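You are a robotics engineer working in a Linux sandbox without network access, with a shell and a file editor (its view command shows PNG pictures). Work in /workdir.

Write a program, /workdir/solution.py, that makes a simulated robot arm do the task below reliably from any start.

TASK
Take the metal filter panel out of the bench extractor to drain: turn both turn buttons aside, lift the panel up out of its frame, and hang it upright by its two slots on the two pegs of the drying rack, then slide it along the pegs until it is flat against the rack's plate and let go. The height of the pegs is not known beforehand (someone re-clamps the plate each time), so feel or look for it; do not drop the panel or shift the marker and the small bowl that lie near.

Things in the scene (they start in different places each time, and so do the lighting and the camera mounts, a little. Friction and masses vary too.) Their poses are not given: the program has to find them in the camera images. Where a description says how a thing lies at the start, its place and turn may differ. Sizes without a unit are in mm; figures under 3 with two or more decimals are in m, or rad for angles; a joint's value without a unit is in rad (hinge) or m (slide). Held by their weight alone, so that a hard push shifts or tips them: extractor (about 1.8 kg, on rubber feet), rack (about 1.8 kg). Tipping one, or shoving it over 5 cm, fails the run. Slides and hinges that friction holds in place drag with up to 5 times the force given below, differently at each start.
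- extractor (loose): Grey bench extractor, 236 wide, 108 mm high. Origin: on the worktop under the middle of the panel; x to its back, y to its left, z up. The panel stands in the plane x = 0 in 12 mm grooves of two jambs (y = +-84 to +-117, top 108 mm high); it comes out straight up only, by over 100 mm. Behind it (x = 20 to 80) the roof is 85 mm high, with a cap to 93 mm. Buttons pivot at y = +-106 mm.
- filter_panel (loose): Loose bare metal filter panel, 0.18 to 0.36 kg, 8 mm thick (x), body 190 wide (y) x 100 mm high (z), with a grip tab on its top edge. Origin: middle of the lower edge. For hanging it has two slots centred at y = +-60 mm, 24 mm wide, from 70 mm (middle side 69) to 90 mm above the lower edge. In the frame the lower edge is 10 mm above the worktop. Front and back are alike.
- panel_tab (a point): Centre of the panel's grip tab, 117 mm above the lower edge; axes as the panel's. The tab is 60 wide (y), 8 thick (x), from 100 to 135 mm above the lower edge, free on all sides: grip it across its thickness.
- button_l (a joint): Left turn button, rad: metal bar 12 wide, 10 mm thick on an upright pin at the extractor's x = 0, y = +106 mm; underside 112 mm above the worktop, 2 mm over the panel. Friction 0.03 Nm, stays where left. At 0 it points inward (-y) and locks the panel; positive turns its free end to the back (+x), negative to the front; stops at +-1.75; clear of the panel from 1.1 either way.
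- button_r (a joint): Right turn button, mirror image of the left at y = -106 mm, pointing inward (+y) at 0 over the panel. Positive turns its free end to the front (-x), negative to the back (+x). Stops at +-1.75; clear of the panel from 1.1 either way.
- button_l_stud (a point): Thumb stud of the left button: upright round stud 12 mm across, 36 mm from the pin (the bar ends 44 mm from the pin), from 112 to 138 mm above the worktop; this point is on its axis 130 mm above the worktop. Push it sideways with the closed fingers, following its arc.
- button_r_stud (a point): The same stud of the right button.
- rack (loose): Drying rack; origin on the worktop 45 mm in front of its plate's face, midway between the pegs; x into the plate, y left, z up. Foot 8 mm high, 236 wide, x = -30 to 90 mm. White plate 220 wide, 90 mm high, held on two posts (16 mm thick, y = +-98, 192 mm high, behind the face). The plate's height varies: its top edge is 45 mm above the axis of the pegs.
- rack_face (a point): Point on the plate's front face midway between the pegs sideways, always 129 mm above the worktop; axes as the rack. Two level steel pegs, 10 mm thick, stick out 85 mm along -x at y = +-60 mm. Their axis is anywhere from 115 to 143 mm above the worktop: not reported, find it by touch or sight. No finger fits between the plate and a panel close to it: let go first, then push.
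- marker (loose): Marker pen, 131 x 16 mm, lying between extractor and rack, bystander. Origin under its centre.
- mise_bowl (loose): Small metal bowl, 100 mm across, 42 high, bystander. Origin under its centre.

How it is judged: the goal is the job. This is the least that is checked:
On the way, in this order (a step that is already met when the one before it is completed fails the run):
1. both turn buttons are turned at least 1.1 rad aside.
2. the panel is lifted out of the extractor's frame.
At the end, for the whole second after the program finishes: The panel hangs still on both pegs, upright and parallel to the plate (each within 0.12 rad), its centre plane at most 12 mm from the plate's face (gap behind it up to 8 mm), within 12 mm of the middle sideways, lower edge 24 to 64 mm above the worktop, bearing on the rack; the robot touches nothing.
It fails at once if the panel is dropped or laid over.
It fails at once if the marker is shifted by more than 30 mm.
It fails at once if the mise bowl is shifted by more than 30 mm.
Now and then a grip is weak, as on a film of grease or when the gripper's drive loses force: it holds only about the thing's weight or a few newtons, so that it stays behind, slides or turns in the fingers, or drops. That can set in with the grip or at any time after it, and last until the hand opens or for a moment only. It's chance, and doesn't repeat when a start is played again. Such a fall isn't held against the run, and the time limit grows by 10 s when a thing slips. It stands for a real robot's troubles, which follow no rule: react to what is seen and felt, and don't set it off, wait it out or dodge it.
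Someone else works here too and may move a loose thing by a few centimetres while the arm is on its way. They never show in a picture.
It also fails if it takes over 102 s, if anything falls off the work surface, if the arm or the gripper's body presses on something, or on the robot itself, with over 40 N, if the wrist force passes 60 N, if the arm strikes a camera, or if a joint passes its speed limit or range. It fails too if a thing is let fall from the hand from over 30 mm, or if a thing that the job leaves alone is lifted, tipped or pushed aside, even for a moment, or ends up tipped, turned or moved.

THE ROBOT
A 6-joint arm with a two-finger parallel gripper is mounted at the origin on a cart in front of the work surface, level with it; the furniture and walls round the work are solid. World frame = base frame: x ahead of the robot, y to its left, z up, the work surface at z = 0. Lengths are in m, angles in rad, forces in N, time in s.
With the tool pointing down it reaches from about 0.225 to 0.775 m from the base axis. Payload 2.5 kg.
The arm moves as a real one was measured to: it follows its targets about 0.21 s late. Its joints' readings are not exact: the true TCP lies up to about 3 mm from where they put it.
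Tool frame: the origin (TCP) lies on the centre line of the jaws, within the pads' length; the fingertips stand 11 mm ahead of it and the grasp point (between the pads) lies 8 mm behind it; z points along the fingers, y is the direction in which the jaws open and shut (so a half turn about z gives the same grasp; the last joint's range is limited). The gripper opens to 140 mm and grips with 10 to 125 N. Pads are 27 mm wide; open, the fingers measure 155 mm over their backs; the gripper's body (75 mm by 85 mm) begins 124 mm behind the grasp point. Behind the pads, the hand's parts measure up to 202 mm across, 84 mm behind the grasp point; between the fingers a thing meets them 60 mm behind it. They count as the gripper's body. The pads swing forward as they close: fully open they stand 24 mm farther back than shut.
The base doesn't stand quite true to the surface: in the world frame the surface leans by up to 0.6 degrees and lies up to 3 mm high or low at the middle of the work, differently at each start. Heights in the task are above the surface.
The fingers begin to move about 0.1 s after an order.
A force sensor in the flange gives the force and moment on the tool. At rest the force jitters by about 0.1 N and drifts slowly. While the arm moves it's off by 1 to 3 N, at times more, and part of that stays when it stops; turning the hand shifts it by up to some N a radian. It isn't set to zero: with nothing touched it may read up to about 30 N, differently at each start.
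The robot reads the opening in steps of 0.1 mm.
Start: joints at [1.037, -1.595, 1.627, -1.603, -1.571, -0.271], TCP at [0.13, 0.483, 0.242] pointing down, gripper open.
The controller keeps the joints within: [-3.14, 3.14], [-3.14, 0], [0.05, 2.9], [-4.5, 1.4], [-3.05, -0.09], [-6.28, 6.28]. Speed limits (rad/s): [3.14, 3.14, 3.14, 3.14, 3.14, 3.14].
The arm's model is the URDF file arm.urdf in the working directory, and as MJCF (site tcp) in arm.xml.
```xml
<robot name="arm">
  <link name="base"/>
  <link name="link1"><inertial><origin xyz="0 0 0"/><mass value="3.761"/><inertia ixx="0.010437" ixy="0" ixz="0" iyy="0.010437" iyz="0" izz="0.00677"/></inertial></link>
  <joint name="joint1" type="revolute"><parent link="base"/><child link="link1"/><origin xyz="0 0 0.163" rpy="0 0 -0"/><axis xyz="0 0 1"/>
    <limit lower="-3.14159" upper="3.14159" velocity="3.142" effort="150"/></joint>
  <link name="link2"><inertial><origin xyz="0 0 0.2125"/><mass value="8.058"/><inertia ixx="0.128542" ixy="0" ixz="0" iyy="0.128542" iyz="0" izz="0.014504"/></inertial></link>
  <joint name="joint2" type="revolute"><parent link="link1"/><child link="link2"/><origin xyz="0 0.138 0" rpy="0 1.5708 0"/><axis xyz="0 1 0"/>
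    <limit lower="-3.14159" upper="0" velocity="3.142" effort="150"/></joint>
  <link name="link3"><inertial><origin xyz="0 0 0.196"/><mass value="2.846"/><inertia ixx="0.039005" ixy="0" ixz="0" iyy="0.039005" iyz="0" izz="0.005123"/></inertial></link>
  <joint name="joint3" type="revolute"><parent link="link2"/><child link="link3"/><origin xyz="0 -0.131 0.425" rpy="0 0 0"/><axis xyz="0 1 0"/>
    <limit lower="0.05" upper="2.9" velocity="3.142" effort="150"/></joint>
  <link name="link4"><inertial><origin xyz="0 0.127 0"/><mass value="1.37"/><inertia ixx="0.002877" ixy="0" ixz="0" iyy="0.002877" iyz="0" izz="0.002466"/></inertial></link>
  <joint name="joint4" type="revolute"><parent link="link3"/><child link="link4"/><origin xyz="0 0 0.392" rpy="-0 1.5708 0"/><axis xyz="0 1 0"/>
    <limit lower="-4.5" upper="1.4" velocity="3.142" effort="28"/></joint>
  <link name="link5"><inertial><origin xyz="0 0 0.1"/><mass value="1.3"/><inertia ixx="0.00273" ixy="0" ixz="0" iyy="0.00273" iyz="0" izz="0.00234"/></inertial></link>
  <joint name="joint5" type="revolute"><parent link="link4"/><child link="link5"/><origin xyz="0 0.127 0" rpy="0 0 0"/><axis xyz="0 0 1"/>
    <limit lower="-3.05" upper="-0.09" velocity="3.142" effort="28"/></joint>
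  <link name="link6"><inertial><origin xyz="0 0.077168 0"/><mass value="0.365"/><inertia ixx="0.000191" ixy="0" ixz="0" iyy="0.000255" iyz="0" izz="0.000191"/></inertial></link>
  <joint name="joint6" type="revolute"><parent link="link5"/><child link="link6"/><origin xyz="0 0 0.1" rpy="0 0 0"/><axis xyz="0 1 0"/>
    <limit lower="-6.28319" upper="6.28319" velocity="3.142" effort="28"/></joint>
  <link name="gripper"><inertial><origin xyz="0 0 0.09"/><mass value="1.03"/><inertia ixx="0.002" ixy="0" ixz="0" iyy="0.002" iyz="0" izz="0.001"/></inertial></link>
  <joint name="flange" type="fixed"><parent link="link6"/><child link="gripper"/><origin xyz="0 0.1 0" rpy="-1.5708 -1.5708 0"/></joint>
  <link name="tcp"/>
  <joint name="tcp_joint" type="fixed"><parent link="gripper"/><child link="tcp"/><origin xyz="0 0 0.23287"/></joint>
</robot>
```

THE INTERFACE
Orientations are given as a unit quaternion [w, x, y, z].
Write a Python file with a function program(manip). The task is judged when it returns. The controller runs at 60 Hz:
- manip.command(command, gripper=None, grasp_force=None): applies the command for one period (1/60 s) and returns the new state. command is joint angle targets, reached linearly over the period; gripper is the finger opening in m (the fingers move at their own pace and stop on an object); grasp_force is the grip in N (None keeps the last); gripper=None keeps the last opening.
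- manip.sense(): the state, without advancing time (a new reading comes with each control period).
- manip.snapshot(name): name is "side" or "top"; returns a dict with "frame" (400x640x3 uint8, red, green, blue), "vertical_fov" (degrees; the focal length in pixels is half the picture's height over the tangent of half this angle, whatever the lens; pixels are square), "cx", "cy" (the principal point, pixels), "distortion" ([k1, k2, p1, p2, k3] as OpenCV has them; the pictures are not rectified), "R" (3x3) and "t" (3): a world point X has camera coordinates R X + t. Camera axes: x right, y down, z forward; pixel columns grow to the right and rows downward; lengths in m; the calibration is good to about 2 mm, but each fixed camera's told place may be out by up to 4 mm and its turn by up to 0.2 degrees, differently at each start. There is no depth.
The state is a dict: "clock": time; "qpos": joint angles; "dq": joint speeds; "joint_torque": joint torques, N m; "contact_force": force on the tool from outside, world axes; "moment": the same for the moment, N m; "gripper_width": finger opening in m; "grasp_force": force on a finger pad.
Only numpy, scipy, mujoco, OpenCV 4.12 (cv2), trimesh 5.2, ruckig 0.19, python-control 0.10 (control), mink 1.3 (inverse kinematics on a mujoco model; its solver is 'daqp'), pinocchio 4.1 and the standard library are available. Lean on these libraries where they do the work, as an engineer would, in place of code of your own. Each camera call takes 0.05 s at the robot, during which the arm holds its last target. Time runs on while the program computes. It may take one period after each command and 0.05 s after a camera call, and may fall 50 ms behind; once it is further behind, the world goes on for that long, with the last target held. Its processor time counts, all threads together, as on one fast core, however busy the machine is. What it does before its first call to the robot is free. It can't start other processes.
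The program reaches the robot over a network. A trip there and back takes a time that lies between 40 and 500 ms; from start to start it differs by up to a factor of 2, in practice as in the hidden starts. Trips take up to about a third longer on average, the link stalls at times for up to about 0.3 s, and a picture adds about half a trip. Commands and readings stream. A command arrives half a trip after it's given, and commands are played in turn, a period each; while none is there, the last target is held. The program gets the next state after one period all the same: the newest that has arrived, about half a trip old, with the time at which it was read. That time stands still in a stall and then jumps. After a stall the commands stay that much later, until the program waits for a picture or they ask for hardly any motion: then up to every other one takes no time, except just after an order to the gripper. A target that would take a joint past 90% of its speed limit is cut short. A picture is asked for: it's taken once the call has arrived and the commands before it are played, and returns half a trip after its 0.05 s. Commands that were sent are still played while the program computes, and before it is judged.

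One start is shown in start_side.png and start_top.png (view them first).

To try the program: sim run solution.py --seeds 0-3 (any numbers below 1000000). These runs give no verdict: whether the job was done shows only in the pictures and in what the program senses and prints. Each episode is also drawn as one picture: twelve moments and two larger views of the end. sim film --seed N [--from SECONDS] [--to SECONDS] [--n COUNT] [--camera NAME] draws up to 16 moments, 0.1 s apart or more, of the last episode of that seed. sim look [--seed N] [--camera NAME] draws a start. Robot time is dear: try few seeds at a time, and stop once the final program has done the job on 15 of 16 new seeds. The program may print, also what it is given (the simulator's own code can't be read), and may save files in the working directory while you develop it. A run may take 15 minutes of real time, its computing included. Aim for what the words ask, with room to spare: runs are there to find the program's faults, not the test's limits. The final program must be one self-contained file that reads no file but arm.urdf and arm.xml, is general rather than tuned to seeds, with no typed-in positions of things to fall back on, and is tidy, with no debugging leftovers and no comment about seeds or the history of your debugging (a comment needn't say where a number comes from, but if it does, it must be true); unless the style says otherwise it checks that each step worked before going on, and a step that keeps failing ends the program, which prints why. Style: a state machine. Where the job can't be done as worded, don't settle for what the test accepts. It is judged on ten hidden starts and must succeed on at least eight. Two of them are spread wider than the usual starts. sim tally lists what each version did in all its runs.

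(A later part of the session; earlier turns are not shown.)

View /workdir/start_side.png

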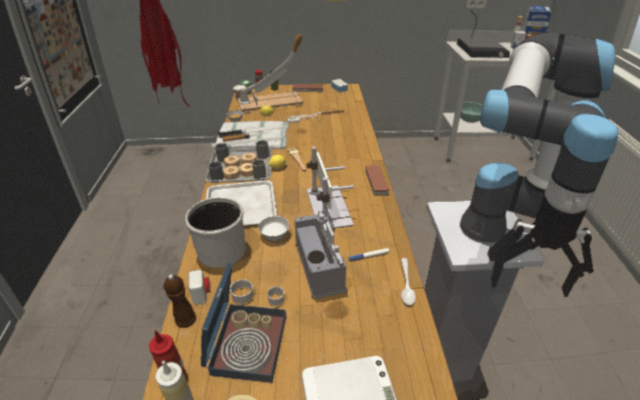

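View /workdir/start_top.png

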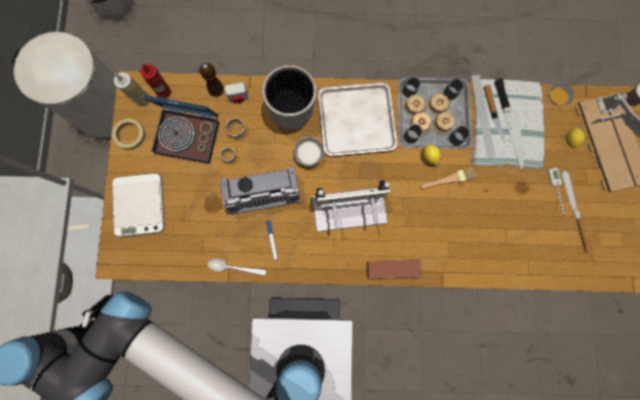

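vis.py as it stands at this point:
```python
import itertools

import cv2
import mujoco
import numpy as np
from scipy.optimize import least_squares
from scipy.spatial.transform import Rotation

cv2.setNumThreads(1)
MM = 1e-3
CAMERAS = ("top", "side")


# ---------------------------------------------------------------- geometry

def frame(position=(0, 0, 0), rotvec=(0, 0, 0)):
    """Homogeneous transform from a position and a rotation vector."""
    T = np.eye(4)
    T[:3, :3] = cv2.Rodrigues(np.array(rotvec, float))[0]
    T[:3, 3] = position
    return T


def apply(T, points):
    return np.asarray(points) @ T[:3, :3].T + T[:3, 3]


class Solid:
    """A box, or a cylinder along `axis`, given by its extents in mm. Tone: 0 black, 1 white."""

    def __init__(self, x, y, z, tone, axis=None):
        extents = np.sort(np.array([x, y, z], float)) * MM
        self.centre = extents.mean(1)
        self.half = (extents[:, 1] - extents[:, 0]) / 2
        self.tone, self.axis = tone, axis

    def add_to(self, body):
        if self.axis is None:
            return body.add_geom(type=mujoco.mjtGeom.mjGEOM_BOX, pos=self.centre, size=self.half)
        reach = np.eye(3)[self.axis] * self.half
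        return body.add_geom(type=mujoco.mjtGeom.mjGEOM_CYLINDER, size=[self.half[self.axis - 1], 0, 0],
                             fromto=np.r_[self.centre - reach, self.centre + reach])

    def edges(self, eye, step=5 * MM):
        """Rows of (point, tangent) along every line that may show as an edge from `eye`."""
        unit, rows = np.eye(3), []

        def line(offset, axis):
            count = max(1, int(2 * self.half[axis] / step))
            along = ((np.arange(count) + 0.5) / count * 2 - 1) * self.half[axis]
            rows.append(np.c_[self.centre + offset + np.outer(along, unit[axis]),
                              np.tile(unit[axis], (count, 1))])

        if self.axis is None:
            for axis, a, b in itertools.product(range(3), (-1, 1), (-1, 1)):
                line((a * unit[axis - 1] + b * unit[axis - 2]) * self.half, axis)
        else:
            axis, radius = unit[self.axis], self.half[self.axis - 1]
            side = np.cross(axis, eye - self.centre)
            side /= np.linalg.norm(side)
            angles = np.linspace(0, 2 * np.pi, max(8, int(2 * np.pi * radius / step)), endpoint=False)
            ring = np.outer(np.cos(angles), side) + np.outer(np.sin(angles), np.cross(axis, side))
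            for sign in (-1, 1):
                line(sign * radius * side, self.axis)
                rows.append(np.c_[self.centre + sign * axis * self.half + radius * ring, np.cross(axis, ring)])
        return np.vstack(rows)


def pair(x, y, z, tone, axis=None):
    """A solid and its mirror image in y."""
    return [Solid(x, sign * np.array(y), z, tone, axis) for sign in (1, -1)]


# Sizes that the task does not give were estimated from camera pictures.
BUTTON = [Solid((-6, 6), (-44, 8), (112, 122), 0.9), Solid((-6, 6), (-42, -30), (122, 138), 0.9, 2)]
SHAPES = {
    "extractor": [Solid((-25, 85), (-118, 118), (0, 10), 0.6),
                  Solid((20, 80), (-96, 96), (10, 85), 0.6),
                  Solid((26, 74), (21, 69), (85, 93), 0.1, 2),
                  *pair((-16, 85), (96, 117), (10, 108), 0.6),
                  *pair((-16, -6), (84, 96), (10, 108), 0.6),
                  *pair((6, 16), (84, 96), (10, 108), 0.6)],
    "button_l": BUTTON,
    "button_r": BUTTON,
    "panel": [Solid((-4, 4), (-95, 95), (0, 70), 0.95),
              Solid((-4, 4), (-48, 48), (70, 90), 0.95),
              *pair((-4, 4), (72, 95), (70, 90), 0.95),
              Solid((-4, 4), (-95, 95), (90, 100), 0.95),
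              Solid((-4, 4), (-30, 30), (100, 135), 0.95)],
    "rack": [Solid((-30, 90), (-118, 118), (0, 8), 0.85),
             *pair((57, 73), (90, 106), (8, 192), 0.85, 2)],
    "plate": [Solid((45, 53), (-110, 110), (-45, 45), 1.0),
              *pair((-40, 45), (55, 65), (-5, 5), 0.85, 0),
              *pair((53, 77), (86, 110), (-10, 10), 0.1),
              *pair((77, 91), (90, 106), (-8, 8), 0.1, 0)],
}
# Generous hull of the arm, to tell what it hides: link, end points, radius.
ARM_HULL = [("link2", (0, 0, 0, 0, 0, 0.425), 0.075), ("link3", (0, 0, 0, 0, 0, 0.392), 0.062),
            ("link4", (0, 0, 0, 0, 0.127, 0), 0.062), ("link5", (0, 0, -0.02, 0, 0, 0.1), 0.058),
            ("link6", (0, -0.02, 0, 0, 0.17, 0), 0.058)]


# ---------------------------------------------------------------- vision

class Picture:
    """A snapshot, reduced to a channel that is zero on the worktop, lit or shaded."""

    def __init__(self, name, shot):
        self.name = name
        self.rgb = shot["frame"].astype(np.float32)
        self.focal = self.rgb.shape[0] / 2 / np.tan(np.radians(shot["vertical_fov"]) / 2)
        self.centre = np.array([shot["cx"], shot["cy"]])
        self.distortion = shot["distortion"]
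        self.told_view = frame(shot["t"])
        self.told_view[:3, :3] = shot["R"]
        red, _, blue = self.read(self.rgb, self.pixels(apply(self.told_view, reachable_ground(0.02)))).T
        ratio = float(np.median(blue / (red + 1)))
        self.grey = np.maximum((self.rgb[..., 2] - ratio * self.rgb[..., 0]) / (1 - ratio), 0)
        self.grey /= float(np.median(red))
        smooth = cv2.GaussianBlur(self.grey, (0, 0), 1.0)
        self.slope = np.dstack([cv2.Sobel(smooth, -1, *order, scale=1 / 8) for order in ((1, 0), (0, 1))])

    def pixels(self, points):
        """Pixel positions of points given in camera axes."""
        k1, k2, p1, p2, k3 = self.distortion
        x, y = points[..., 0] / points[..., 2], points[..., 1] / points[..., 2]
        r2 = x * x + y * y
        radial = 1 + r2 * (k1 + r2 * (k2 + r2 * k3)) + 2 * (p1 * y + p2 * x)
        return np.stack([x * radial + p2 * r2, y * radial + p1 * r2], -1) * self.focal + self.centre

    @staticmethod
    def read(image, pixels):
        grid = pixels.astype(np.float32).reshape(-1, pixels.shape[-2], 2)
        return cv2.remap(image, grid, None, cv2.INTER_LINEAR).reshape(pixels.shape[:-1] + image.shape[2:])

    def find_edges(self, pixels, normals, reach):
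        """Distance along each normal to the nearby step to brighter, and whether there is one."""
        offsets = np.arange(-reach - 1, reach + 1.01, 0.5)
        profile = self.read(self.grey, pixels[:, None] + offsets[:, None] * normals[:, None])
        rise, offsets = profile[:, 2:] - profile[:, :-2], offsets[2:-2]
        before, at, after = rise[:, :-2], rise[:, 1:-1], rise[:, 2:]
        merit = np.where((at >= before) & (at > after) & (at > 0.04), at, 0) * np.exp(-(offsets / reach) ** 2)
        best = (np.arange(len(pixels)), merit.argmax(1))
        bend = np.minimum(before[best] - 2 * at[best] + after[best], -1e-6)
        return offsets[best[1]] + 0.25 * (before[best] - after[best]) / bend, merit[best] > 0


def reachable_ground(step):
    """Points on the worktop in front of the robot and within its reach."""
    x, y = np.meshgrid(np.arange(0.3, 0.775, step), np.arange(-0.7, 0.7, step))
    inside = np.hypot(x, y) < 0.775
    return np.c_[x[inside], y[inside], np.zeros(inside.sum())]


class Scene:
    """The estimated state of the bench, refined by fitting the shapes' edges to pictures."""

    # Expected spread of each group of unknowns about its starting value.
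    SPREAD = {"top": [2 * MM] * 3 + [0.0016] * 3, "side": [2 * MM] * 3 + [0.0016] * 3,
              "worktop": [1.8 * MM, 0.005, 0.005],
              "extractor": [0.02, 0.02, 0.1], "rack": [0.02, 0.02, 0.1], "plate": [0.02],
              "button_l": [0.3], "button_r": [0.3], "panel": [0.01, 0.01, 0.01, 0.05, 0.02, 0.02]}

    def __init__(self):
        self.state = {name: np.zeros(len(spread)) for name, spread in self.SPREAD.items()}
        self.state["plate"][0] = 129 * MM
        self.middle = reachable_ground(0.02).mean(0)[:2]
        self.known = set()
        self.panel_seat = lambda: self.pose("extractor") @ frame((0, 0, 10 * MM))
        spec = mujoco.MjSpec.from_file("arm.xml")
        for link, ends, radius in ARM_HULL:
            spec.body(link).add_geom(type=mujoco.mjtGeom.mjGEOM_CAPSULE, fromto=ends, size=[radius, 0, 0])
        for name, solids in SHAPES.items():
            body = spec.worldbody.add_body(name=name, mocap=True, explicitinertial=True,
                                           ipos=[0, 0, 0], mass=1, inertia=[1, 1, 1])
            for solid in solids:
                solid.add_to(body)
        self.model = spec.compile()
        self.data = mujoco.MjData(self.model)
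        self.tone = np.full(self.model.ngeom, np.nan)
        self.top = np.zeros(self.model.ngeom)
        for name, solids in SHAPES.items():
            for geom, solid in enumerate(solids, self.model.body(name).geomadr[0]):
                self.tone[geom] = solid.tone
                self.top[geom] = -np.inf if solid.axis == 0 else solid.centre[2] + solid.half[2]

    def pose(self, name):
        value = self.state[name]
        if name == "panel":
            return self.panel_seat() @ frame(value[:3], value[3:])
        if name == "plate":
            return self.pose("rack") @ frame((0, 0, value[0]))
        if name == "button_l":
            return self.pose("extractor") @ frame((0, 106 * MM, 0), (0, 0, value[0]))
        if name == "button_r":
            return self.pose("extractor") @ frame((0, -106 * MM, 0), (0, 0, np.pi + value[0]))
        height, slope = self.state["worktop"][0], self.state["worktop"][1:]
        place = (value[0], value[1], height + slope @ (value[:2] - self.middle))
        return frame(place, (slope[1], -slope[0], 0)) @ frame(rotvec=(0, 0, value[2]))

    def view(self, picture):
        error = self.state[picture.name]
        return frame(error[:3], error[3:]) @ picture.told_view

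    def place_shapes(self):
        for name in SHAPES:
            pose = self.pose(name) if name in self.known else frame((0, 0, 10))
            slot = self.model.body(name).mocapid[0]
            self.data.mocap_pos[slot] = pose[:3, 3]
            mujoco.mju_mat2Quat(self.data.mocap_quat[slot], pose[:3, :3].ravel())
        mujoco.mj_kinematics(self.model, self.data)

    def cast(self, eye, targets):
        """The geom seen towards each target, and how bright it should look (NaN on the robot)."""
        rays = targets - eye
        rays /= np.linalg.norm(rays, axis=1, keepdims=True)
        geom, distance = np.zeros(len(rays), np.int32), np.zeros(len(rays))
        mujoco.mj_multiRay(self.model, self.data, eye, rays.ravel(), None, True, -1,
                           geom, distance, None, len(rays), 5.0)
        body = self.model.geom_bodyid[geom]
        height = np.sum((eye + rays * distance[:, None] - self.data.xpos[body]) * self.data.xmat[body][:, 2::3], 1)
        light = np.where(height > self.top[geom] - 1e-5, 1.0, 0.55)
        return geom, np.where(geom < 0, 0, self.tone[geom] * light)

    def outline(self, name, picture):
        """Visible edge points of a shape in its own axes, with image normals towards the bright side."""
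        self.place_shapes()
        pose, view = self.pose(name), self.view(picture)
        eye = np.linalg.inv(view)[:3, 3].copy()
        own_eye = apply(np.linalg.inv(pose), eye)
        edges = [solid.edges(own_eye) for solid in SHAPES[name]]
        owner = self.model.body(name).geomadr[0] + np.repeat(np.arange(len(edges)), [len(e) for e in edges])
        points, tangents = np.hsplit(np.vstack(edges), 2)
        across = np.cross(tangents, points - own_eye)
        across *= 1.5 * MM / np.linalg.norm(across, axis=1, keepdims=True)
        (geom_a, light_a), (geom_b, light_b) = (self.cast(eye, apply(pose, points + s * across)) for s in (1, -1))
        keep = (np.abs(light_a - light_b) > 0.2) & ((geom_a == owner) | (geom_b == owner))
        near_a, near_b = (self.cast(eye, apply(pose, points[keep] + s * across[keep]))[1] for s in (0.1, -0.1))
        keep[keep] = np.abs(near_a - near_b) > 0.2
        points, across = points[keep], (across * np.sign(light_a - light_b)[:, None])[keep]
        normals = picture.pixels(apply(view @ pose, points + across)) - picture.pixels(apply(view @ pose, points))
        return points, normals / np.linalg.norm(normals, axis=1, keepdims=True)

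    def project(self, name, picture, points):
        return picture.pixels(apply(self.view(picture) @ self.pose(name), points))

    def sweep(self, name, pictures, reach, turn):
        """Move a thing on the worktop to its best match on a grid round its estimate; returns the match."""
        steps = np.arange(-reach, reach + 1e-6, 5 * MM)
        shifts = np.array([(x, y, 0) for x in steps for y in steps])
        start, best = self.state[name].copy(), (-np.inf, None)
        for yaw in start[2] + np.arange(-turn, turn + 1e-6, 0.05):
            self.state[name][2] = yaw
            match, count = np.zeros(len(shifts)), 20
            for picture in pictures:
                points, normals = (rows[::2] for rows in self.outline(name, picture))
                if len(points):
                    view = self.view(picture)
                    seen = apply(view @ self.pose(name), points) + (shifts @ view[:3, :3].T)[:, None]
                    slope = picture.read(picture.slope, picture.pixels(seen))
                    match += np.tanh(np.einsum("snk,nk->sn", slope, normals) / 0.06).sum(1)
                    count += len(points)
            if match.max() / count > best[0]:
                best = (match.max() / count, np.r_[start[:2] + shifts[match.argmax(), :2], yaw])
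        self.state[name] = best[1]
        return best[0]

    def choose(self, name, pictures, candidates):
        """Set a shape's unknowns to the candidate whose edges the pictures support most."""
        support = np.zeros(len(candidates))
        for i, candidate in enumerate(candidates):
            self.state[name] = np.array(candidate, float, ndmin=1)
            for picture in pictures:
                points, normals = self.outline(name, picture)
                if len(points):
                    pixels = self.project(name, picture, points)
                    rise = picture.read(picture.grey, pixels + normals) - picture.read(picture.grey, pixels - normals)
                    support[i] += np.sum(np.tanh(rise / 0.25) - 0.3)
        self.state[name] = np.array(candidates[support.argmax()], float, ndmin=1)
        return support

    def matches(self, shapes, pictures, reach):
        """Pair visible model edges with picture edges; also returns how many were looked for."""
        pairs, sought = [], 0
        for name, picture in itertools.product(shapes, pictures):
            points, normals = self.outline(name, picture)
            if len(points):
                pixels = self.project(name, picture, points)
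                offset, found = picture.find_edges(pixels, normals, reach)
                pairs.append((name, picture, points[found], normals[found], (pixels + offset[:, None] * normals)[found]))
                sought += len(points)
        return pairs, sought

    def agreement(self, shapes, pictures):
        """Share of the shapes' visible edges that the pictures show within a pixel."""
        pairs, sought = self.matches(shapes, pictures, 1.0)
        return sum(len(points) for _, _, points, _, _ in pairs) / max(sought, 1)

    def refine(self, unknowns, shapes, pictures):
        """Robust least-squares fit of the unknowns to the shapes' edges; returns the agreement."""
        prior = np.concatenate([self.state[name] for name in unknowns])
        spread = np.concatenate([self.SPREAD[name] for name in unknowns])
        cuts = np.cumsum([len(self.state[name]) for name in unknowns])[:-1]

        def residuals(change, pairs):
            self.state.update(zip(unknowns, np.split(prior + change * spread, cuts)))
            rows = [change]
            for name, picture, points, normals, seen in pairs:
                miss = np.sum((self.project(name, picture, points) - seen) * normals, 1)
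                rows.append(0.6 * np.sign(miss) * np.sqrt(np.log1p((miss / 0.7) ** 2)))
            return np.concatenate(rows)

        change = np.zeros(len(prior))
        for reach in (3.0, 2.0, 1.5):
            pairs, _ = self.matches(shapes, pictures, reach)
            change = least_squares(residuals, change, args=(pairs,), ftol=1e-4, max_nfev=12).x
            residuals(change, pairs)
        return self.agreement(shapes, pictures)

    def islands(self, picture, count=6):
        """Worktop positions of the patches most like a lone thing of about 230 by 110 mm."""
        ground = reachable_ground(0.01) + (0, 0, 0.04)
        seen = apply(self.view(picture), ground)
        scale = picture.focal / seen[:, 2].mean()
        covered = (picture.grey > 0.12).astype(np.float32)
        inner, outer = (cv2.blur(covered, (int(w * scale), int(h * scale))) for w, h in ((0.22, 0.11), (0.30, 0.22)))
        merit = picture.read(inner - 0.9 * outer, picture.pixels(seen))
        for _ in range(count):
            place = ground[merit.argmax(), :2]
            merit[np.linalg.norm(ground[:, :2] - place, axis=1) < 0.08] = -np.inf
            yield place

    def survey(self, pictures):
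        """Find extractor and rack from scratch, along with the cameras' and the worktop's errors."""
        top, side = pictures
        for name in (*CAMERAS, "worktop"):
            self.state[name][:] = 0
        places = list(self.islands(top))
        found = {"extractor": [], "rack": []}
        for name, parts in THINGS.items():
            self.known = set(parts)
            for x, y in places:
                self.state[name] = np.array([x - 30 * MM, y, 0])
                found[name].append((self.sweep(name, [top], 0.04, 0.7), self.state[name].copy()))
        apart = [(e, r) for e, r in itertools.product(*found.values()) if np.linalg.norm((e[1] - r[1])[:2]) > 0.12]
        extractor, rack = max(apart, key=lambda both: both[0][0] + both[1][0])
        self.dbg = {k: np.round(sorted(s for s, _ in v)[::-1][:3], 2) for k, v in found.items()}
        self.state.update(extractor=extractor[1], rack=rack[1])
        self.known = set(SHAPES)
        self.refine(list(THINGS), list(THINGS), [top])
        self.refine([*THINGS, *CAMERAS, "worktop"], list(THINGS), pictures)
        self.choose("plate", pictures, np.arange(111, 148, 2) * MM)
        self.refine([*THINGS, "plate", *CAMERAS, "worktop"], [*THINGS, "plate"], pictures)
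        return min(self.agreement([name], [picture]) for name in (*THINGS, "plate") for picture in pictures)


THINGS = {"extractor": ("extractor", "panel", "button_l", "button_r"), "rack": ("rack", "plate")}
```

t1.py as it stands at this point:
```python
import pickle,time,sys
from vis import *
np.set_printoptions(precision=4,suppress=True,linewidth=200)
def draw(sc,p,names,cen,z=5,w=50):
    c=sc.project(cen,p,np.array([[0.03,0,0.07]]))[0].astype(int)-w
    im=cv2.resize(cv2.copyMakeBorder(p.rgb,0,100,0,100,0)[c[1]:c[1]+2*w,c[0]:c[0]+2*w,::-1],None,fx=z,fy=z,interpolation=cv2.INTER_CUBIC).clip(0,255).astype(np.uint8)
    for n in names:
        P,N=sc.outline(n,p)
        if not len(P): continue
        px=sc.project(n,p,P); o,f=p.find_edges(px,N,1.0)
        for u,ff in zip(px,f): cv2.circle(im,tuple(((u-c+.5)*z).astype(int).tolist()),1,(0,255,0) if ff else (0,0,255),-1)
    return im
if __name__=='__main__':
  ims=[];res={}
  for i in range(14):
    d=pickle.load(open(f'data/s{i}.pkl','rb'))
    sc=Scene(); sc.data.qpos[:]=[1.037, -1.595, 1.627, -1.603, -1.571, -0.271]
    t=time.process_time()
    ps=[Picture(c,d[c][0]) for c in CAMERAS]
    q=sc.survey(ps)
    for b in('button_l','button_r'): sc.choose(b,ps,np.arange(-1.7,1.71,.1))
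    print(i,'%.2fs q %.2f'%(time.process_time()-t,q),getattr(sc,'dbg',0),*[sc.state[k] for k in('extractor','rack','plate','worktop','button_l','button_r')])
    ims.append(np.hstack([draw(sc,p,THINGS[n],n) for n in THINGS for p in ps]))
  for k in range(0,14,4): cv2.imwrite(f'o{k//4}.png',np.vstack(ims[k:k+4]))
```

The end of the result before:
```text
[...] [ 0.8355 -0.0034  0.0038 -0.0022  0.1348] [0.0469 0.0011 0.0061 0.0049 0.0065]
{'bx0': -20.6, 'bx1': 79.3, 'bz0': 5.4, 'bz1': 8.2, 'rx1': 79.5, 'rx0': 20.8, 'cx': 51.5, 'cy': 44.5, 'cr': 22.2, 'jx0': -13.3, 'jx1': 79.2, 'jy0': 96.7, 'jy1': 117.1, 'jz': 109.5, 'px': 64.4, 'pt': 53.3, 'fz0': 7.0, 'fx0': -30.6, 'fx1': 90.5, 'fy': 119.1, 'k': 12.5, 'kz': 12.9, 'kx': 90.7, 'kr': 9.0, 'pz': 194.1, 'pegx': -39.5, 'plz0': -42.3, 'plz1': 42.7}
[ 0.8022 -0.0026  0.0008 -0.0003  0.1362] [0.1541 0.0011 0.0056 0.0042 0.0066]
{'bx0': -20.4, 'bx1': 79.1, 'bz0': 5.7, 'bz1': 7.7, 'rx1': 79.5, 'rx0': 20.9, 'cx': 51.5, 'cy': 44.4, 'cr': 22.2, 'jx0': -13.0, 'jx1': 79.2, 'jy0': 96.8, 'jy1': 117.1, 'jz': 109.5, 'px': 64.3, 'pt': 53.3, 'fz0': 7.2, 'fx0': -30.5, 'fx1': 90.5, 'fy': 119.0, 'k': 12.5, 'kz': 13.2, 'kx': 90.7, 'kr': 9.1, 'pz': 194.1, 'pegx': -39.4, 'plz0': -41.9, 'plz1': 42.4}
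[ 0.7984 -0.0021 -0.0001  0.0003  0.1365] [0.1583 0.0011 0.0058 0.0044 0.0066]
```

```bash
cd /workdir; python3 - <<'E'
s=open('vis.py').read()
old=s[s.index("        red, _, blue = self.read"):s.index("        smooth = cv2")]
new='''        light = cv2.LUT(shot["frame"], (np.arange(256, dtype=np.float32) / 255) ** 2.2)
        red, _, blue = self.read(light, self.pixels(apply(self.told_view, reachable_ground(0.02)))).T
        ratio = float(np.median(blue / (red + 1e-4)))
        self.linear = (light[..., 2] - ratio * light[..., 0]) / ((1 - ratio) * float(np.median(red)))
        self.grey = 1.3 * (np.sqrt(np.maximum(self.linear, 0) + 0.09) - 0.3)
'''
s=s.replace(old,new)
old=s[s.index("        profile = self.read(self.grey"):s.index("        best = (np.arange(len(pixels))")]
new='''        profile = self.read(self.linear, pixels[:, None] + offsets[:, None] * normals[:, None])
        rise, offsets = profile[:, 2:] - profile[:, :-2], offsets[2:-2]
        before, at, after = rise[:, :-2], rise[:, 1:-1], rise[:, 2:]
        contrast = at / np.sqrt(np.maximum(profile[:, 2:-2], 0) + 0.09)
        merit = np.where((at >= before) & (at > after) & (contrast > 0.06), contrast, 0)
        merit = merit * np.exp(-(offsets / reach) ** 2)
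'''
s=s.replace(old,new)
open('vis.py','w').write(s)
E
OMP_NUM_THREADS=1 python3 dims.py
```

```text
{'bx0': -20.7, 'bx1': 80.1, 'bz0': 4.3, 'bz1': 8.7, 'rx1': 79.2, 'rx0': 21.4, 'cx': 51.4, 'cy': 44.6, 'cr': 23.6, 'jx0': -14.0, 'jx1': 79.5, 'jy0': 96.7, 'jy1': 116.7, 'jz': 109.1, 'px': 64.1, 'pt': 52.2, 'fz0': 6.3, 'fx0': -30.0, 'fx1': 89.3, 'fy': 118.1, 'k': 12.9, 'kz': 12.2, 'kx': 91.0, 'kr': 9.6, 'pz': 193.9, 'pegx': -39.8, 'plz0': -45.8, 'plz1': 43.6}
[ 0.734  -0.0068  0.0063 -0.0018  0.1354] [0.0644 0.0011 0.006  0.004  0.0065]
{'bx0': -19.6, 'bx1': 80.3, 'bz0': 5.7, 'bz1': 8.3, 'rx1': 79.1, 'rx0': 21.8, 'cx': 51.8, 'cy': 44.5, 'cr': 23.4, 'jx0': -13.3, 'jx1': 79.5, 'jy0': 97.2, 'jy1': 116.6, 'jz': 109.3, 'px': 63.9, 'pt': 52.1, 'fz0': 7.3, 'fx0': -29.7, 'fx1': 89.2, 'fy': 117.9, 'k': 13.3, 'kz': 13.0, 'kx': 90.8, 'kr': 9.9, 'pz': 194.1, 'pegx': -39.4, 'plz0': -45.6, 'plz1': 42.9}
[ 0.7362 -0.0046  0.001   0.0005  0.1357] [0.1532 0.0009 0.0053 0.004  0.0064]
{'bx0': -19.2, 'bx1': 80.4, 'bz0': 6.2, 'bz1': 7.9, 'rx1': 79.0, 'rx0': 21.9, 'cx': 51.8, 'cy': 44.4, 'cr': 23.4, 'jx0': -13.0, 'jx1': 79.5, 'jy0': 97.5, 'jy1': 116.4, 'jz': 109.3, 'px': 63.8, 'pt': 52.1, 'fz0': 7.8, 'fx0': -29.4, 'fx1': 89.3, 'fy': 117.7, 'k': 13.5, 'kz': 13.3, 'kx': 90.7, 'kr': 10.0, 'pz': 193.9, 'pegx': -39.1, 'plz0': -45.3, 'plz1': 42.6}
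[ 0.738  -0.0034 -0.0014  0.0017  0.1359] [0.1479 0.001  0.0053 0.0043 0.0065]
```

```bash
cd /workdir; python3 - <<'E'
s=open('vis.py').read()
old=s[s.index('    "extractor": [Solid'):s.index('    "button_l": BUTTON')]
s=s.replace(old,'''    "extractor": [Solid((-20, 80), (-118, 118), (6, 8), 0.6),
                  Solid((21, 79), (-97, 97), (8, 85), 0.6),
                  Solid((28.5, 75.5), (21, 68), (85, 93), 0.1, 2),
                  *pair((-13.5, 80), (97, 117), (8, 108), 0.6),
                  *pair((-13.5, -6), (84, 97), (8, 108), 0.6),
                  *pair((6, 13.5), (84, 97), (8, 108), 0.6)],
''')
old=s[s.index('    "rack": [Solid'):s.index('}\n# Generous')]
s=s.replace(old,'''    "rack": [Solid((-30, 90), (-118, 118), (7, 8), 0.85),
             *pair((56, 72), (90, 106), (8, 192), 0.85, 2)],
    "plate": [Solid((45, 52.5), (-110, 110), (-45, 45), 1.0),
              *pair((-40, 45), (55, 65), (-5, 5), 0.85, 0),
              *pair((52.5, 77), (85, 111), (-13, 13), 0.1),
              *pair((77, 91), (88, 108), (-10, 10), 0.1, 0)],
''')
open('vis.py','w').write(s)
E
OMP_NUM_THREADS=1 python3 t1.py
```

View /workdir/o0.png

```text
0 1.99s q 0.84 {'extractor': array([0.82, 0.45, 0.44]), 'rack': array([0.85, 0.62, 0.58])} [ 0.5225  0.1384 -0.2119] [ 0.4785 -0.2004  0.1001] [0.1224] [-0.004  -0.0013  0.0069] [-0.3] [0.2]
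1 2.02s q 0.82 {'extractor': array([0.71, 0.42, 0.4 ]), 'rack': array([0.81, 0.58, 0.49])} [ 0.4879 -0.2137  0.1962] [ 0.53    0.3121 -0.0401] [0.1308] [-0.0039 -0.008  -0.0007] [0.1] [-0.2]
2 2.01s q 0.73 {'extractor': array([0.78, 0.53, 0.41]), 'rack': array([0.83, 0.5 , 0.48])} [ 0.5041  0.2708 -0.1774] [ 0.5055 -0.1376 -0.1929] [0.1363] [-0.0043  0.0076  0.0076] [0.1] [0.]
3 1.99s q 0.67 {'extractor': array([0.8 , 0.43, 0.42]), 'rack': array([0.81, 0.65, 0.59])} [ 0.5255 -0.1538  0.035 ] [ 0.441   0.1716 -0.1474] [0.1453] [-0.0046  0.0097 -0.0051] [0.] [0.2]
4 1.99s q 0.89 {'extractor': array([0.77, 0.44, 0.41]), 'rack': array([0.85, 0.58, 0.49])} [ 0.5133  0.2305 -0.1847] [ 0.5432 -0.1129 -0.1422] [0.1285] [-0.004  -0.0018 -0.0003] [0.1] [0.4]
5 1.98s q 0.72 {'extractor': array([0.77, 0.45, 0.43]), 'rack': array([0.83, 0.56, 0.54])} [ 0.4451 -0.1978 -0.0919] [ 0.5132  0.1965 -0.2002] [0.1421] [-0.0055  0.0028  0.0071] [0.3] [0.3]
6 2.01s q 0.86 {'extractor': array([0.75, 0.54, 0.39]), 'rack': array([0.84, 0.53, 0.5 ])} [ 0.4289  0.2143 -0.0596] [ 0.5538 -0.1319 -0.0739] [0.1395] [-0.0019 -0.0027 -0.0009] [0.3] [0.2]
7 2.01s q 0.68 {'extractor': array([0.73, 0.42, 0.39]), 'rack': array([0.82, 0.6 , 0.58])} [ 0.4266 -0.0853 -0.1196] [0.4065 0.232  0.1437] [0.1329] [-0.004   0.0041  0.0058] [0.] [0.]
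8 2.09s q 0.67 {'extractor': array([0.69, 0.46, 0.35]), 'rack': array([0.83, 0.51, 0.46])} [0.5356 0.3138 0.1257] [ 0.4284 -0.2404 -0.0568] [0.1303] [-0.0026 -0.0008  0.0001] [-0.2] [0.3]
9 2.09s q 0.84 {'extractor': array([0.7 , 0.41, 0.39]), 'rack': array([0.82, 0.6 , 0.49])} [ 0.4481 -0.2006  0.1238] [0.5474 0.2079 0.1863] [0.1384] [-0.0054 -0.0064  0.0009] [0.2] [0.4]
10 2.36s q 0.87 {'extractor': array([0.77, 0.41, 0.41]), 'rack': array([0.81, 0.59, 0.57])} [ 0.4604  0.1408 -0.1547] [ 0.4143 -0.2136  0.1511] [0.1432] [-0.0044 -0.0077  0.0099] [0.] [0.3]
11 2.61s q 0.28 {'extractor': array([0.71, 0.4 , 0.39]), 'rack': array([0.83, 0.54, 0.5 ])} [ 0.5036  0.1275 -0.2028] [ 0.3957 -0.2812 -0.1632] [0.1414] [-0.0043  0.0017 -0.0006] [-0.2] [-0.4]
12 2.40s q 0.88 {'extractor': array([0.81, 0.42, 0.39]), 'rack': array([0.8 , 0.59, 0.55])} [ 0.4417 -0.2954 -0.1405] [ 0.465   0.2727 -0.1657] [0.1309] [-0.0041  0.0065 -0.0049] [-0.1] [0.]
13 2.14s q 0.67 {'extractor': array([0.81, 0.45, 0.45]), 'rack': array([0.84, 0.57, 0.54])} [ 0.4221 -0.2729 -0.1036] [ 0.5155  0.1304 -0.2178] [0.1297] [-0.0027 -0.0028  0.0027] [0.] [0.2]
```

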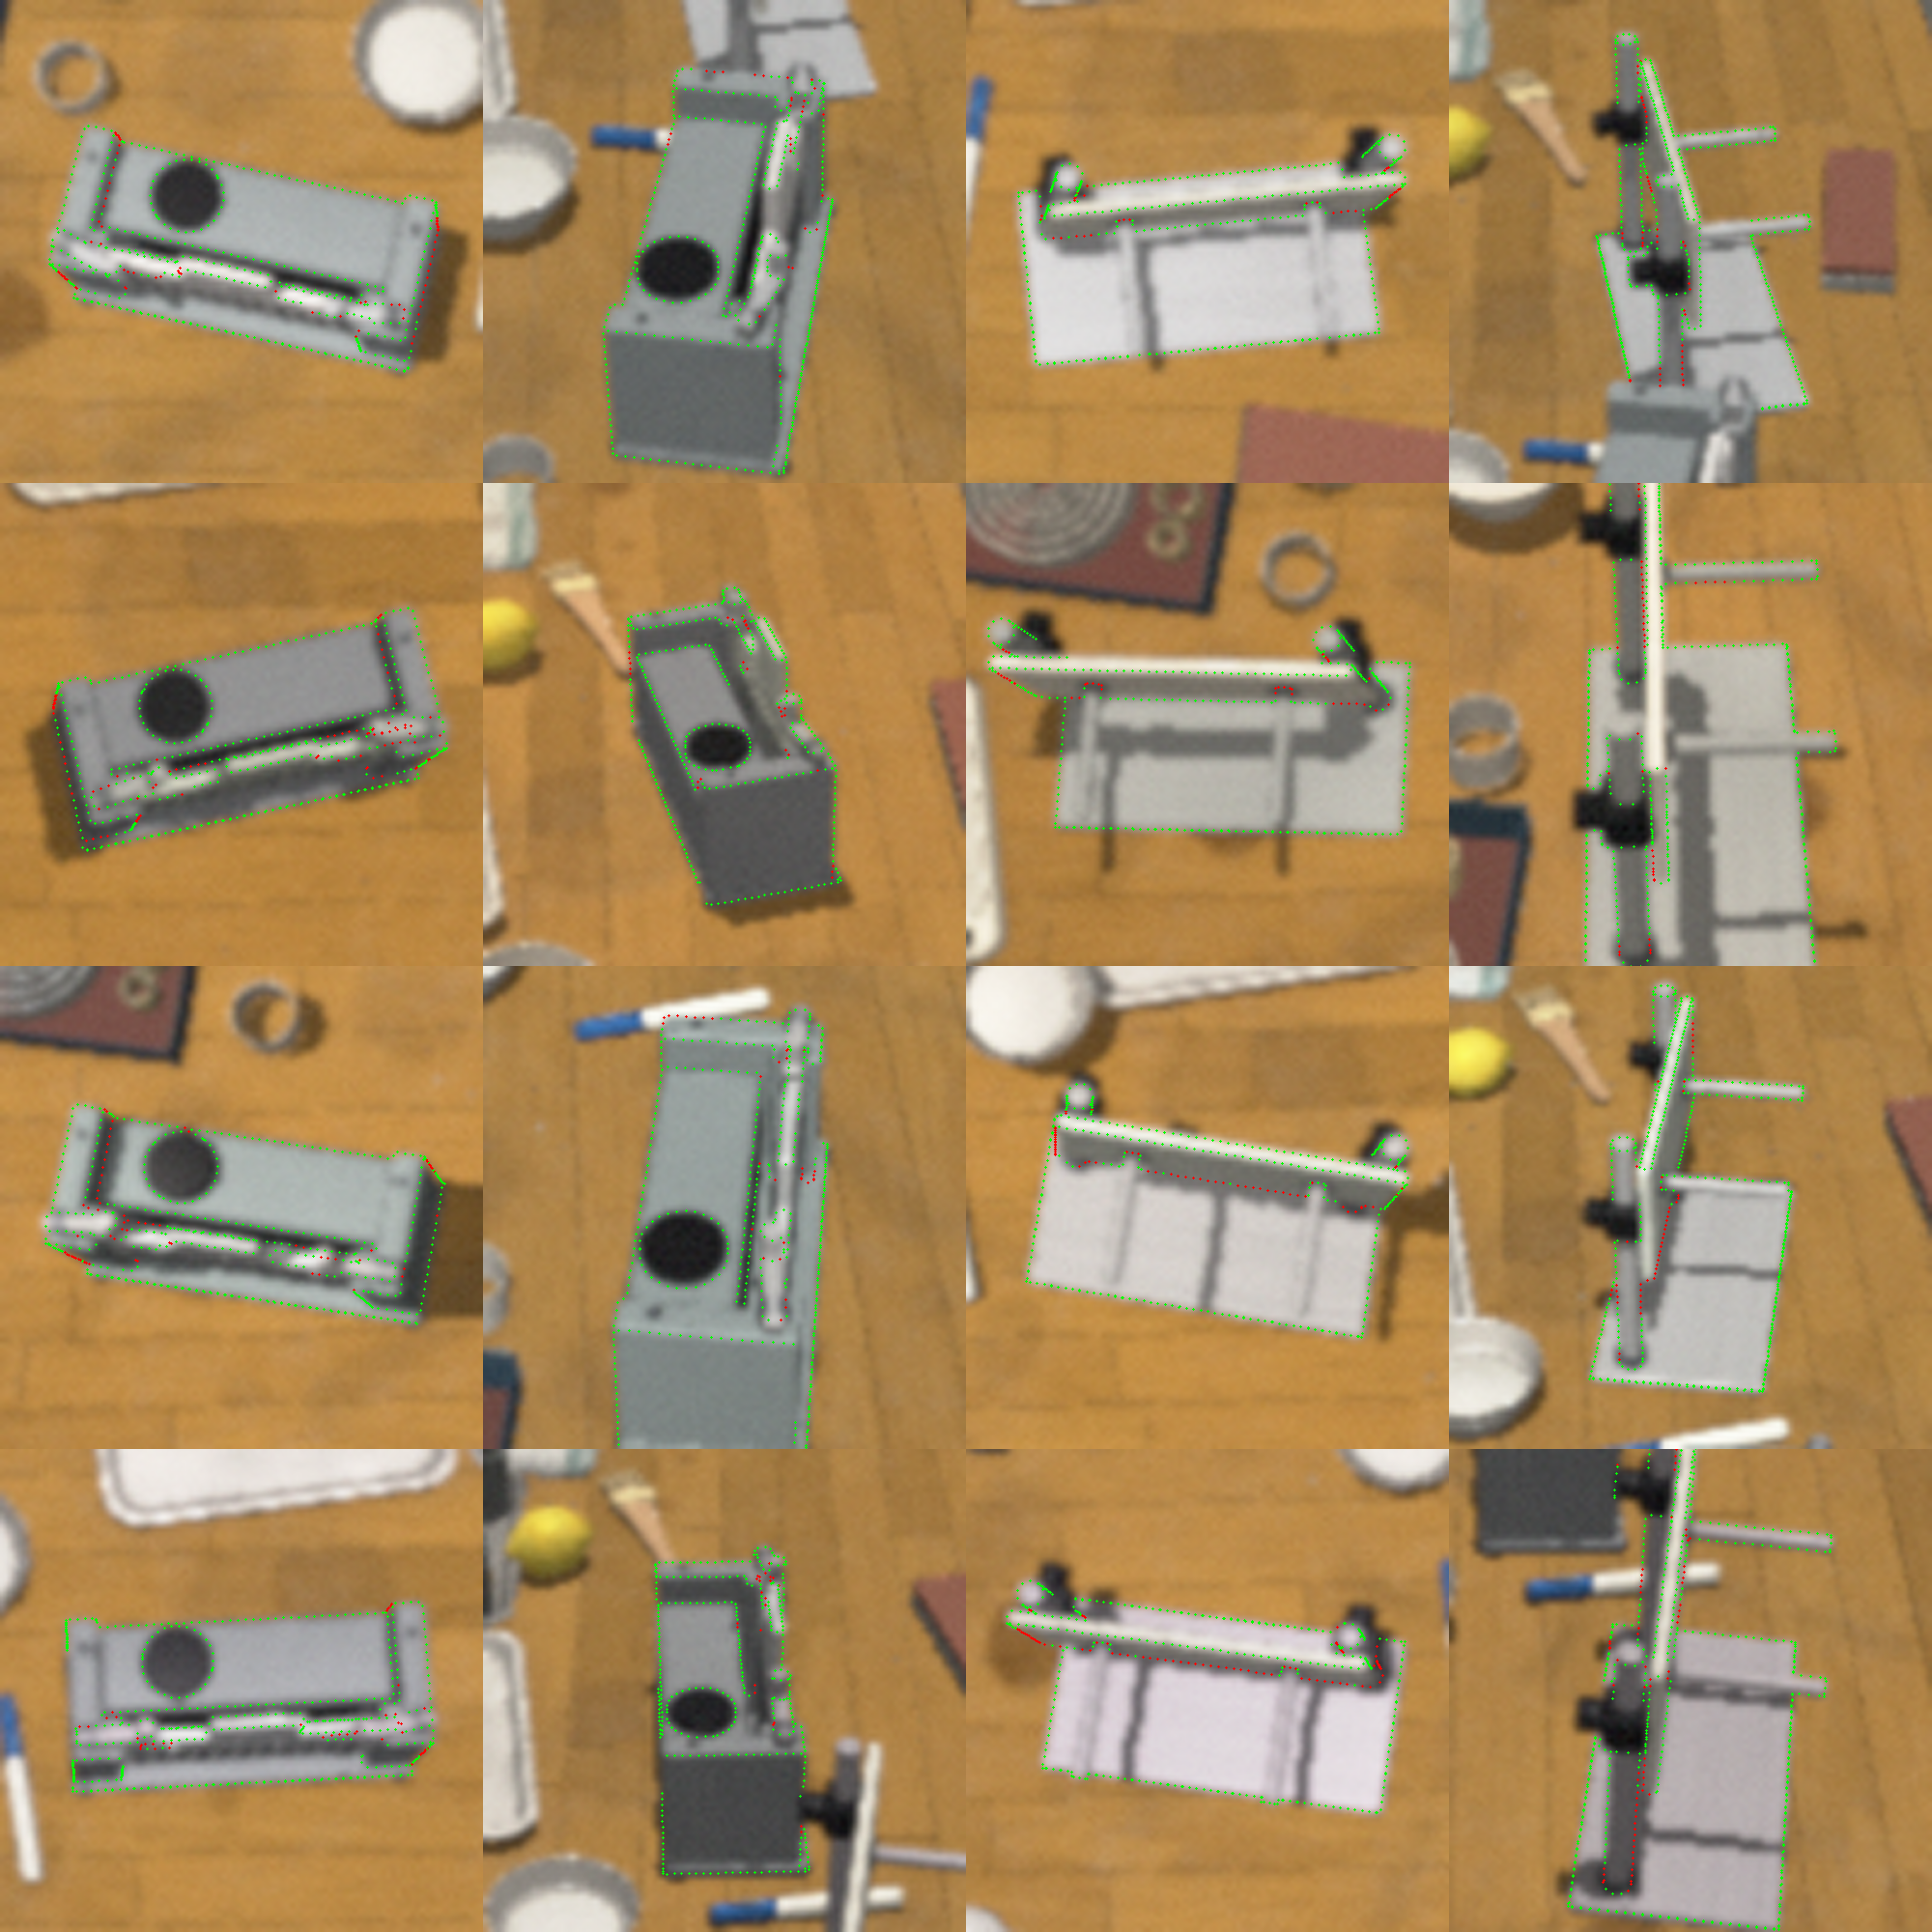

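```bash
cd /workdir; python3 - <<'E'
s=open('vis.py').read()
s=s.replace('''    def islands(self''','''    def aim(self, picture, shapes, reach=8):
        """Turn a camera's estimate by the whole pixels that best lay the shapes on its picture."""
        shifts = np.array(list(itertools.product(range(-reach, reach + 1), repeat=2)), float)
        match = np.zeros(len(shifts))
        for name in shapes:
            points, normals = self.outline(name, picture)
            if len(points):
                match += picture.match(self.project(name, picture, points) + shifts[:, None], normals)
        right, down = shifts[match.argmax()] / picture.focal
        self.state[picture.name] = self.state[picture.name] + (0, 0, 0, -down, right, 0)

    def islands(self''')
s=s.replace('''                    slope = picture.read(picture.slope, picture.pixels(seen))
                    match += np.tanh(np.einsum("snk,nk->sn", slope, normals) / 0.06).sum(1)
''','''                    match += picture.match(picture.pixels(seen), normals)
''')
s=s.replace('''    def find_edges(''','''    def match(self, placements, normals):
        """For each placement of an outline, about how many of its points lie on an edge."""
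        return np.tanh(np.einsum("snk,nk->sn", self.read(self.slope, placements), normals) / 0.06).sum(1)

    def find_edges(''')
s=s.replace('''        prior = np.concatenate([self.state[name] for name in unknowns])
''','''        start = np.concatenate([self.state[name] for name in unknowns])
        prior = np.concatenate([self.state[name] * (name in SHAPES) for name in unknowns])
''').replace("change = np.zeros(len(prior))","change = (start - prior) / spread")
s=s.replace('''[top])
        self.refine([*THINGS, *CAM''','''[top])
        self.aim(side, list(THINGS))
        self.refine([*THINGS, *CAM''').replace("[2 * MM] * 3 + [0.0016] * 3","[2.3 * MM] * 3 + [0.002] * 3")
open('vis.py','w').write(s)
E
sed -i "s/'button_l','button_r')\])/'top','side')])/; s/getattr(sc,'dbg',0),//" t1.py; OMP_NUM_THREADS=1 python3 t1.py
cat > arm.py <<'E'


# ---------------------------------------------------------------- motion

class Arm:
    """Cartesian moves of the hand frame: origin at the closed fingertips, x along the jaws, z up the fingers."""

    TOOL = np.array([[0, 1, 0, 0], [1, 0, 0, 0], [0, 0, -1, 11 * MM], [0, 0, 0, 1]])

    def __init__(self):
        self.model = mujoco.MjModel.from_xml_path("arm.xml")
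        self.data = mujoco.MjData(self.model)

    def connect(self, manip):
        self.manip = manip
        self.state = manip.sense()
        self.joints = np.array(self.state["qpos"])
        self.target = self.forward(self.joints)
        self.forces = collections.deque([self.state["contact_force"]], maxlen=4)

    def forward(self, joints):
        self.data.qpos[:] = joints
        mujoco.mj_kinematics(self.model, self.data)
        tool = frame(self.data.site_xpos[0])
        tool[:3, :3] = self.data.site_xmat[0].reshape(3, 3)
        return tool @ self.TOOL

    def inverse(self, pose):
        joints, jacobian = self.joints.copy(), np.zeros((6, 6))
        for _ in range(10):
            error = difference(self.forward(joints), pose)
            if np.abs(error).max() < 1e-6:
                return joints
            mujoco.mj_comPos(self.model, self.data)
            mujoco.mj_jacSite(self.model, self.data, jacobian[:3], jacobian[3:], 0)
            joints = np.clip(joints + np.linalg.solve(jacobian, error), *self.model.jnt_range.T)
        raise Abort("a pose is out of the arm's reach")

    @property
    def pose(self):
        return self.forward(self.state["qpos"])

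    @property
    def force(self):
        return np.mean(self.forces, 0)

    @property
    def width(self):
        return self.state["gripper_width"]

    def tick(self, **gripper):
        self.state = self.manip.command(self.joints, **gripper)
        self.forces.append(self.state["contact_force"])

    def wait(self, seconds):
        for _ in range(round(seconds / PERIOD)):
            self.tick()

    def settle(self):
        """Hold the target until the readings show the arm at rest on it."""
        for _ in range(round(1.5 / PERIOD)):
            self.tick()
            if np.abs(self.state["qpos"] - self.joints).max() < 1e-3 and np.abs(self.state["dq"]).max() < 0.01:
                break

    def set_jaws(self, width, force=None):
        self.tick(gripper=width, grasp_force=force)

    def await_jaws(self):
        """Wait until the fingers have had time to start and then stand still."""
        self.wait(0.5)
        width, since = self.width, self.state["clock"]
        for _ in range(round(3 / PERIOD)):
            self.tick()
            if abs(self.width - width) > 0.15 * MM:
                width, since = self.width, self.state["clock"]
            elif self.state["clock"] - since > 0.2:
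                break

    def follow(self, path, seconds, ramp, stop=None):
        """Run through path(0..1), `seconds` long at full speed; returns False if `stop` cut it short."""
        plan = ruckig.InputParameter(1)
        plan.current_position, plan.target_position = [0.0], [max(seconds, 1e-3)]
        plan.max_velocity, plan.max_acceleration, plan.max_jerk = [1.0], [1.5 / ramp], [4.5 / ramp ** 2]
        trajectory = ruckig.Trajectory(1)
        ruckig.Ruckig(1).calculate(plan, trajectory)
        for time in np.arange(PERIOD, trajectory.duration + PERIOD, PERIOD):
            self.target = path(trajectory.at_time(time)[0][0] / plan.target_position[0])
            self.joints = self.inverse(self.target)
            self.tick()
            if stop and stop():
                return False
        return True

    def move(self, goal, speed=0.35, stop=None):
        """Straight move; returns False if `stop` cut it short."""
        start, step = self.target, difference(self.target, goal)

        def path(share):
            pose = frame(start[:3, 3] + share * step[:3], share * step[3:])
            pose[:3, :3] = pose[:3, :3] @ start[:3, :3]
            return pose

        seconds = max(np.linalg.norm(step[:3]) / speed, np.linalg.norm(step[3:]) / 1.5)
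        return self.follow(path, seconds, min(0.4, 0.15 + speed), stop)
E
cat > common.py <<'E'
import collections, ruckig
PERIOD=1/60
class Abort(Exception): pass
def difference(a,b): return np.r_[b[:3,3]-a[:3,3], Rotation.from_matrix(b[:3,:3]@a[:3,:3].T).as_rotvec()]
E
cat > rec.py <<'E'

import pickle
class Rec:
    def __init__(s,m): s.m=m; s.log=[]; s.shots=[]; s.marks=[]
    def sense(s): return s.m.sense()
    def command(s,q,**k):
        r=s.m.command(q,**k); s.log.append((np.array(q),r)); return r
    def snapshot(s,n):
        r=s.m.snapshot(n); s.shots.append((n,r,s.m.sense(),len(s.log))); return r
    def save(s,extra=None):
        n='/workdir/data/run_%d.pkl'%(int(abs(s.shots[0][1]['t'][0])*1e7))
        pickle.dump(dict(log=s.log,shots=s.shots,marks=s.marks,extra=extra),open(n,'wb')); print(n)
E
cat vis.py common.py arm.py rec.py > exp1.py; cat >> exp1.py <<'E'
def program(m):
    np.set_printoptions(precision=4,suppress=True)
    m=Rec(m); sc=Scene(); a=Arm(); a.connect(m); print(a.target)
    sc.data.qpos[:]=a.joints
    look=lambda:[Picture(c,m.snapshot(c)) for c in CAMERAS]
    print(sc.survey(look()),sc.state)
    E=sc.pose('extractor')
    flip=np.pi if a.target[0,0]<0 else 0
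    at=lambda x,y,z,r=0:E@frame((x*MM,y*MM,z*MM),(0,0,flip+r))
    a.set_jaws(0,40)
    a.move(at(-100,0,230)); a.settle(); look()
    a.move(at(-100,0,100)); a.settle(); look()
    a.move(at(-100,0,100,np.pi/2)); a.settle(); look()
    a.set_jaws(.14);a.move(at(-100,0,170)); a.settle(); a.await_jaws(); look(); a.set_jaws(0)
    a.move(at(30,85,165)); a.settle(); a.await_jaws(); look()
    a.move(at(50,-20,97,np.pi/2*0)@frame((0,0,.07))); a.move(at(50,-20,97),.1); a.settle(); a.wait(.2); f=a.force
    m.marks.append(len(m.log))
    a.move(at(50,-20,78),.004,lambda:a.force[2]-f[2]>4); print('roof',(np.linalg.inv(E)@a.pose)[:3,3])
    a.move(at(50,-20,170),.1); a.settle(); m.save(sc.state)
E
sim run exp1.py --seeds 11
```

```text
0 2.12s q 0.85 [ 0.5224  0.1386 -0.2122] [ 0.4785 -0.1997  0.0999] [0.122] [-0.0027 -0.0013  0.0055] [-0.001  -0.0013  0.002   0.0015 -0.0011  0.0018] [ 0.0017  0.0014  0.0025 -0.0017  0.0004 -0.0012]
1 2.27s q 0.80 [ 0.4879 -0.2125  0.196 ] [ 0.5301  0.3125 -0.0402] [0.1306] [-0.0024 -0.0065 -0.0006] [-0.0021  0.0009  0.0032 -0.0009 -0.0017 -0.    ] [-0.0005 -0.0008  0.002   0.0007  0.0001 -0.0008]
2 2.06s q 0.74 [ 0.5041  0.2712 -0.1772] [ 0.5054 -0.1367 -0.193 ] [0.1354] [-0.003   0.0064  0.0064] [-0.001   0.0001  0.0007  0.0004 -0.0005  0.0017] [ 0.0001  0.0027  0.0033 -0.0038 -0.0018 -0.0005]
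3 2.18s q 0.67 [ 0.525  -0.1531  0.0348] [ 0.4406  0.1722 -0.1474] [0.1447] [-0.003   0.0088 -0.004 ] [-0.0006  0.0005  0.004   0.0003 -0.0001 -0.0009] [ 0.0002  0.0002  0.001  -0.0001  0.0003  0.001 ]
4 2.13s q 0.90 [ 0.5135  0.2312 -0.1845] [ 0.5433 -0.1118 -0.1422] [0.1283] [-0.0026 -0.001  -0.    ] [-0.0017  0.0012  0.0026 -0.0008 -0.0009  0.0018] [-0.0007  0.0001  0.0022 -0.0003 -0.0021 -0.0015]
5 2.32s q 0.73 [ 0.4448 -0.197  -0.0926] [ 0.5129  0.1964 -0.2001] [0.1418] [-0.0034  0.0026  0.0057] [-0.0018  0.0003  0.0047 -0.     -0.001   0.0014] [ 0.0005 -0.0004  0.0021 -0.001  -0.0009 -0.0007]
6 2.26s q 0.85 [ 0.429   0.2146 -0.0598] [ 0.5539 -0.1314 -0.0736] [0.1394] [-0.0013 -0.0021 -0.0003] [-0.0005  0.0003  0.0013  0.0006  0.0001 -0.0007] [-0.0001  0.0003  0.0009 -0.0008  0.0011 -0.0006]
7 2.19s q 0.67 [ 0.4264 -0.085  -0.1195] [0.4063 0.2318 0.1437] [0.1328] [-0.0026  0.0037  0.0048] [-0.0017  0.0008  0.0036  0.0012 -0.0013 -0.0003] [-0.0002 -0.0006  0.0016 -0.0004  0.0008 -0.0009]
8 1.99s q 0.69 [0.5355 0.3139 0.1253] [ 0.4284 -0.2397 -0.0567] [0.1301] [-0.0016 -0.0013  0.0001] [-0.0016  0.0005  0.0028  0.     -0.0016  0.0003] [ 0.0001 -0.0011  0.0012  0.0012  0.0002 -0.0007]
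9 1.96s q 0.84 [ 0.4484 -0.1995  0.1231] [0.5475 0.2084 0.1866] [0.1382] [-0.0035 -0.0056  0.0009] [-0.0002 -0.0005  0.0026  0.0012  0.      0.0029] [ 0.001   0.0025  0.0023 -0.002  -0.0005 -0.0028]
10 1.94s q 0.88 [ 0.4603  0.14   -0.1544] [ 0.4143 -0.2136  0.1513] [0.1431] [-0.003  -0.0068  0.0073] [-0.0001  0.0005  0.0041  0.0001 -0.0009  0.0013] [ 0.0002  0.0005  0.0005 -0.0005  0.0003 -0.0019]
11 2.15s q 0.81 [ 0.5115  0.1245 -0.2029] [ 0.4036 -0.284  -0.1614] [0.1411] [-0.0034  0.0038 -0.0007] [-0.0007  0.0031  0.0035 -0.0025 -0.0005  0.0006] [-0.0024  0.0009  0.0014 -0.0007 -0.0031 -0.0001]
12 2.44s q 0.88 [ 0.4416 -0.2943 -0.1401] [ 0.4648  0.2731 -0.1656] [0.1304] [-0.0026  0.0059 -0.0044] [-0.0009  0.0001  0.0037  0.0009 -0.0003  0.0026] [ 0.0005 -0.0002  0.0011  0.0009 -0.0016 -0.0016]
13 2.21s q 0.68 [ 0.4222 -0.2724 -0.1036] [ 0.5155  0.1304 -0.2175] [0.1297] [-0.0016 -0.0021  0.002 ] [-0.0005 -0.0008  0.0032  0.0012 -0.0004  0.0011] [ 0.0013 -0.0007  0.0003  0.0004  0.0008 -0.0012]
seed 11: ran (23.22 s, 2.02 s of it while the program computed)
  peaks (forces smoothed over 0.04 s; joint_speed as a share of its limit): {'wrist_N': 15.42, 'joint_speed': 0.47}
  printed:
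    [[ 0.9657  0.2598 -0.      0.1299]
     [-0.2598  0.9657 -0.0001  0.4829]
     [ 0.      0.0001  1.      0.2312]
     [ 0.      0.      0.      1.    ]]
    0.8091603053435115 {'top': array([-0.0007,  0.0031,  0.0035, -0.0025, -0.0005,  0.0006]), 'side': array([-0.0024,  0.0009,  0.0014, -0.0007, -0.0031, -0.0001]), 'worktop': array([-0.0034,  0.0038, -0.0007]), 'extractor': array([ 0.5115,  0.1245, -0.2029]), 'rack': array([ 0.4036, -0.284 , -0.1614]), 'plate': array([0.1411]), 'button_l': array([0.]), 'button_r': array([0.]), 'panel': array([0., 0., 0., 0., 0., 0.])}
    roof [ 0.0501 -0.02    0.0853]
    /workdir/data/run_342536.pkl
seed 11 drawn, picture: /workdir/pics/film_15_11.png
1 run
```

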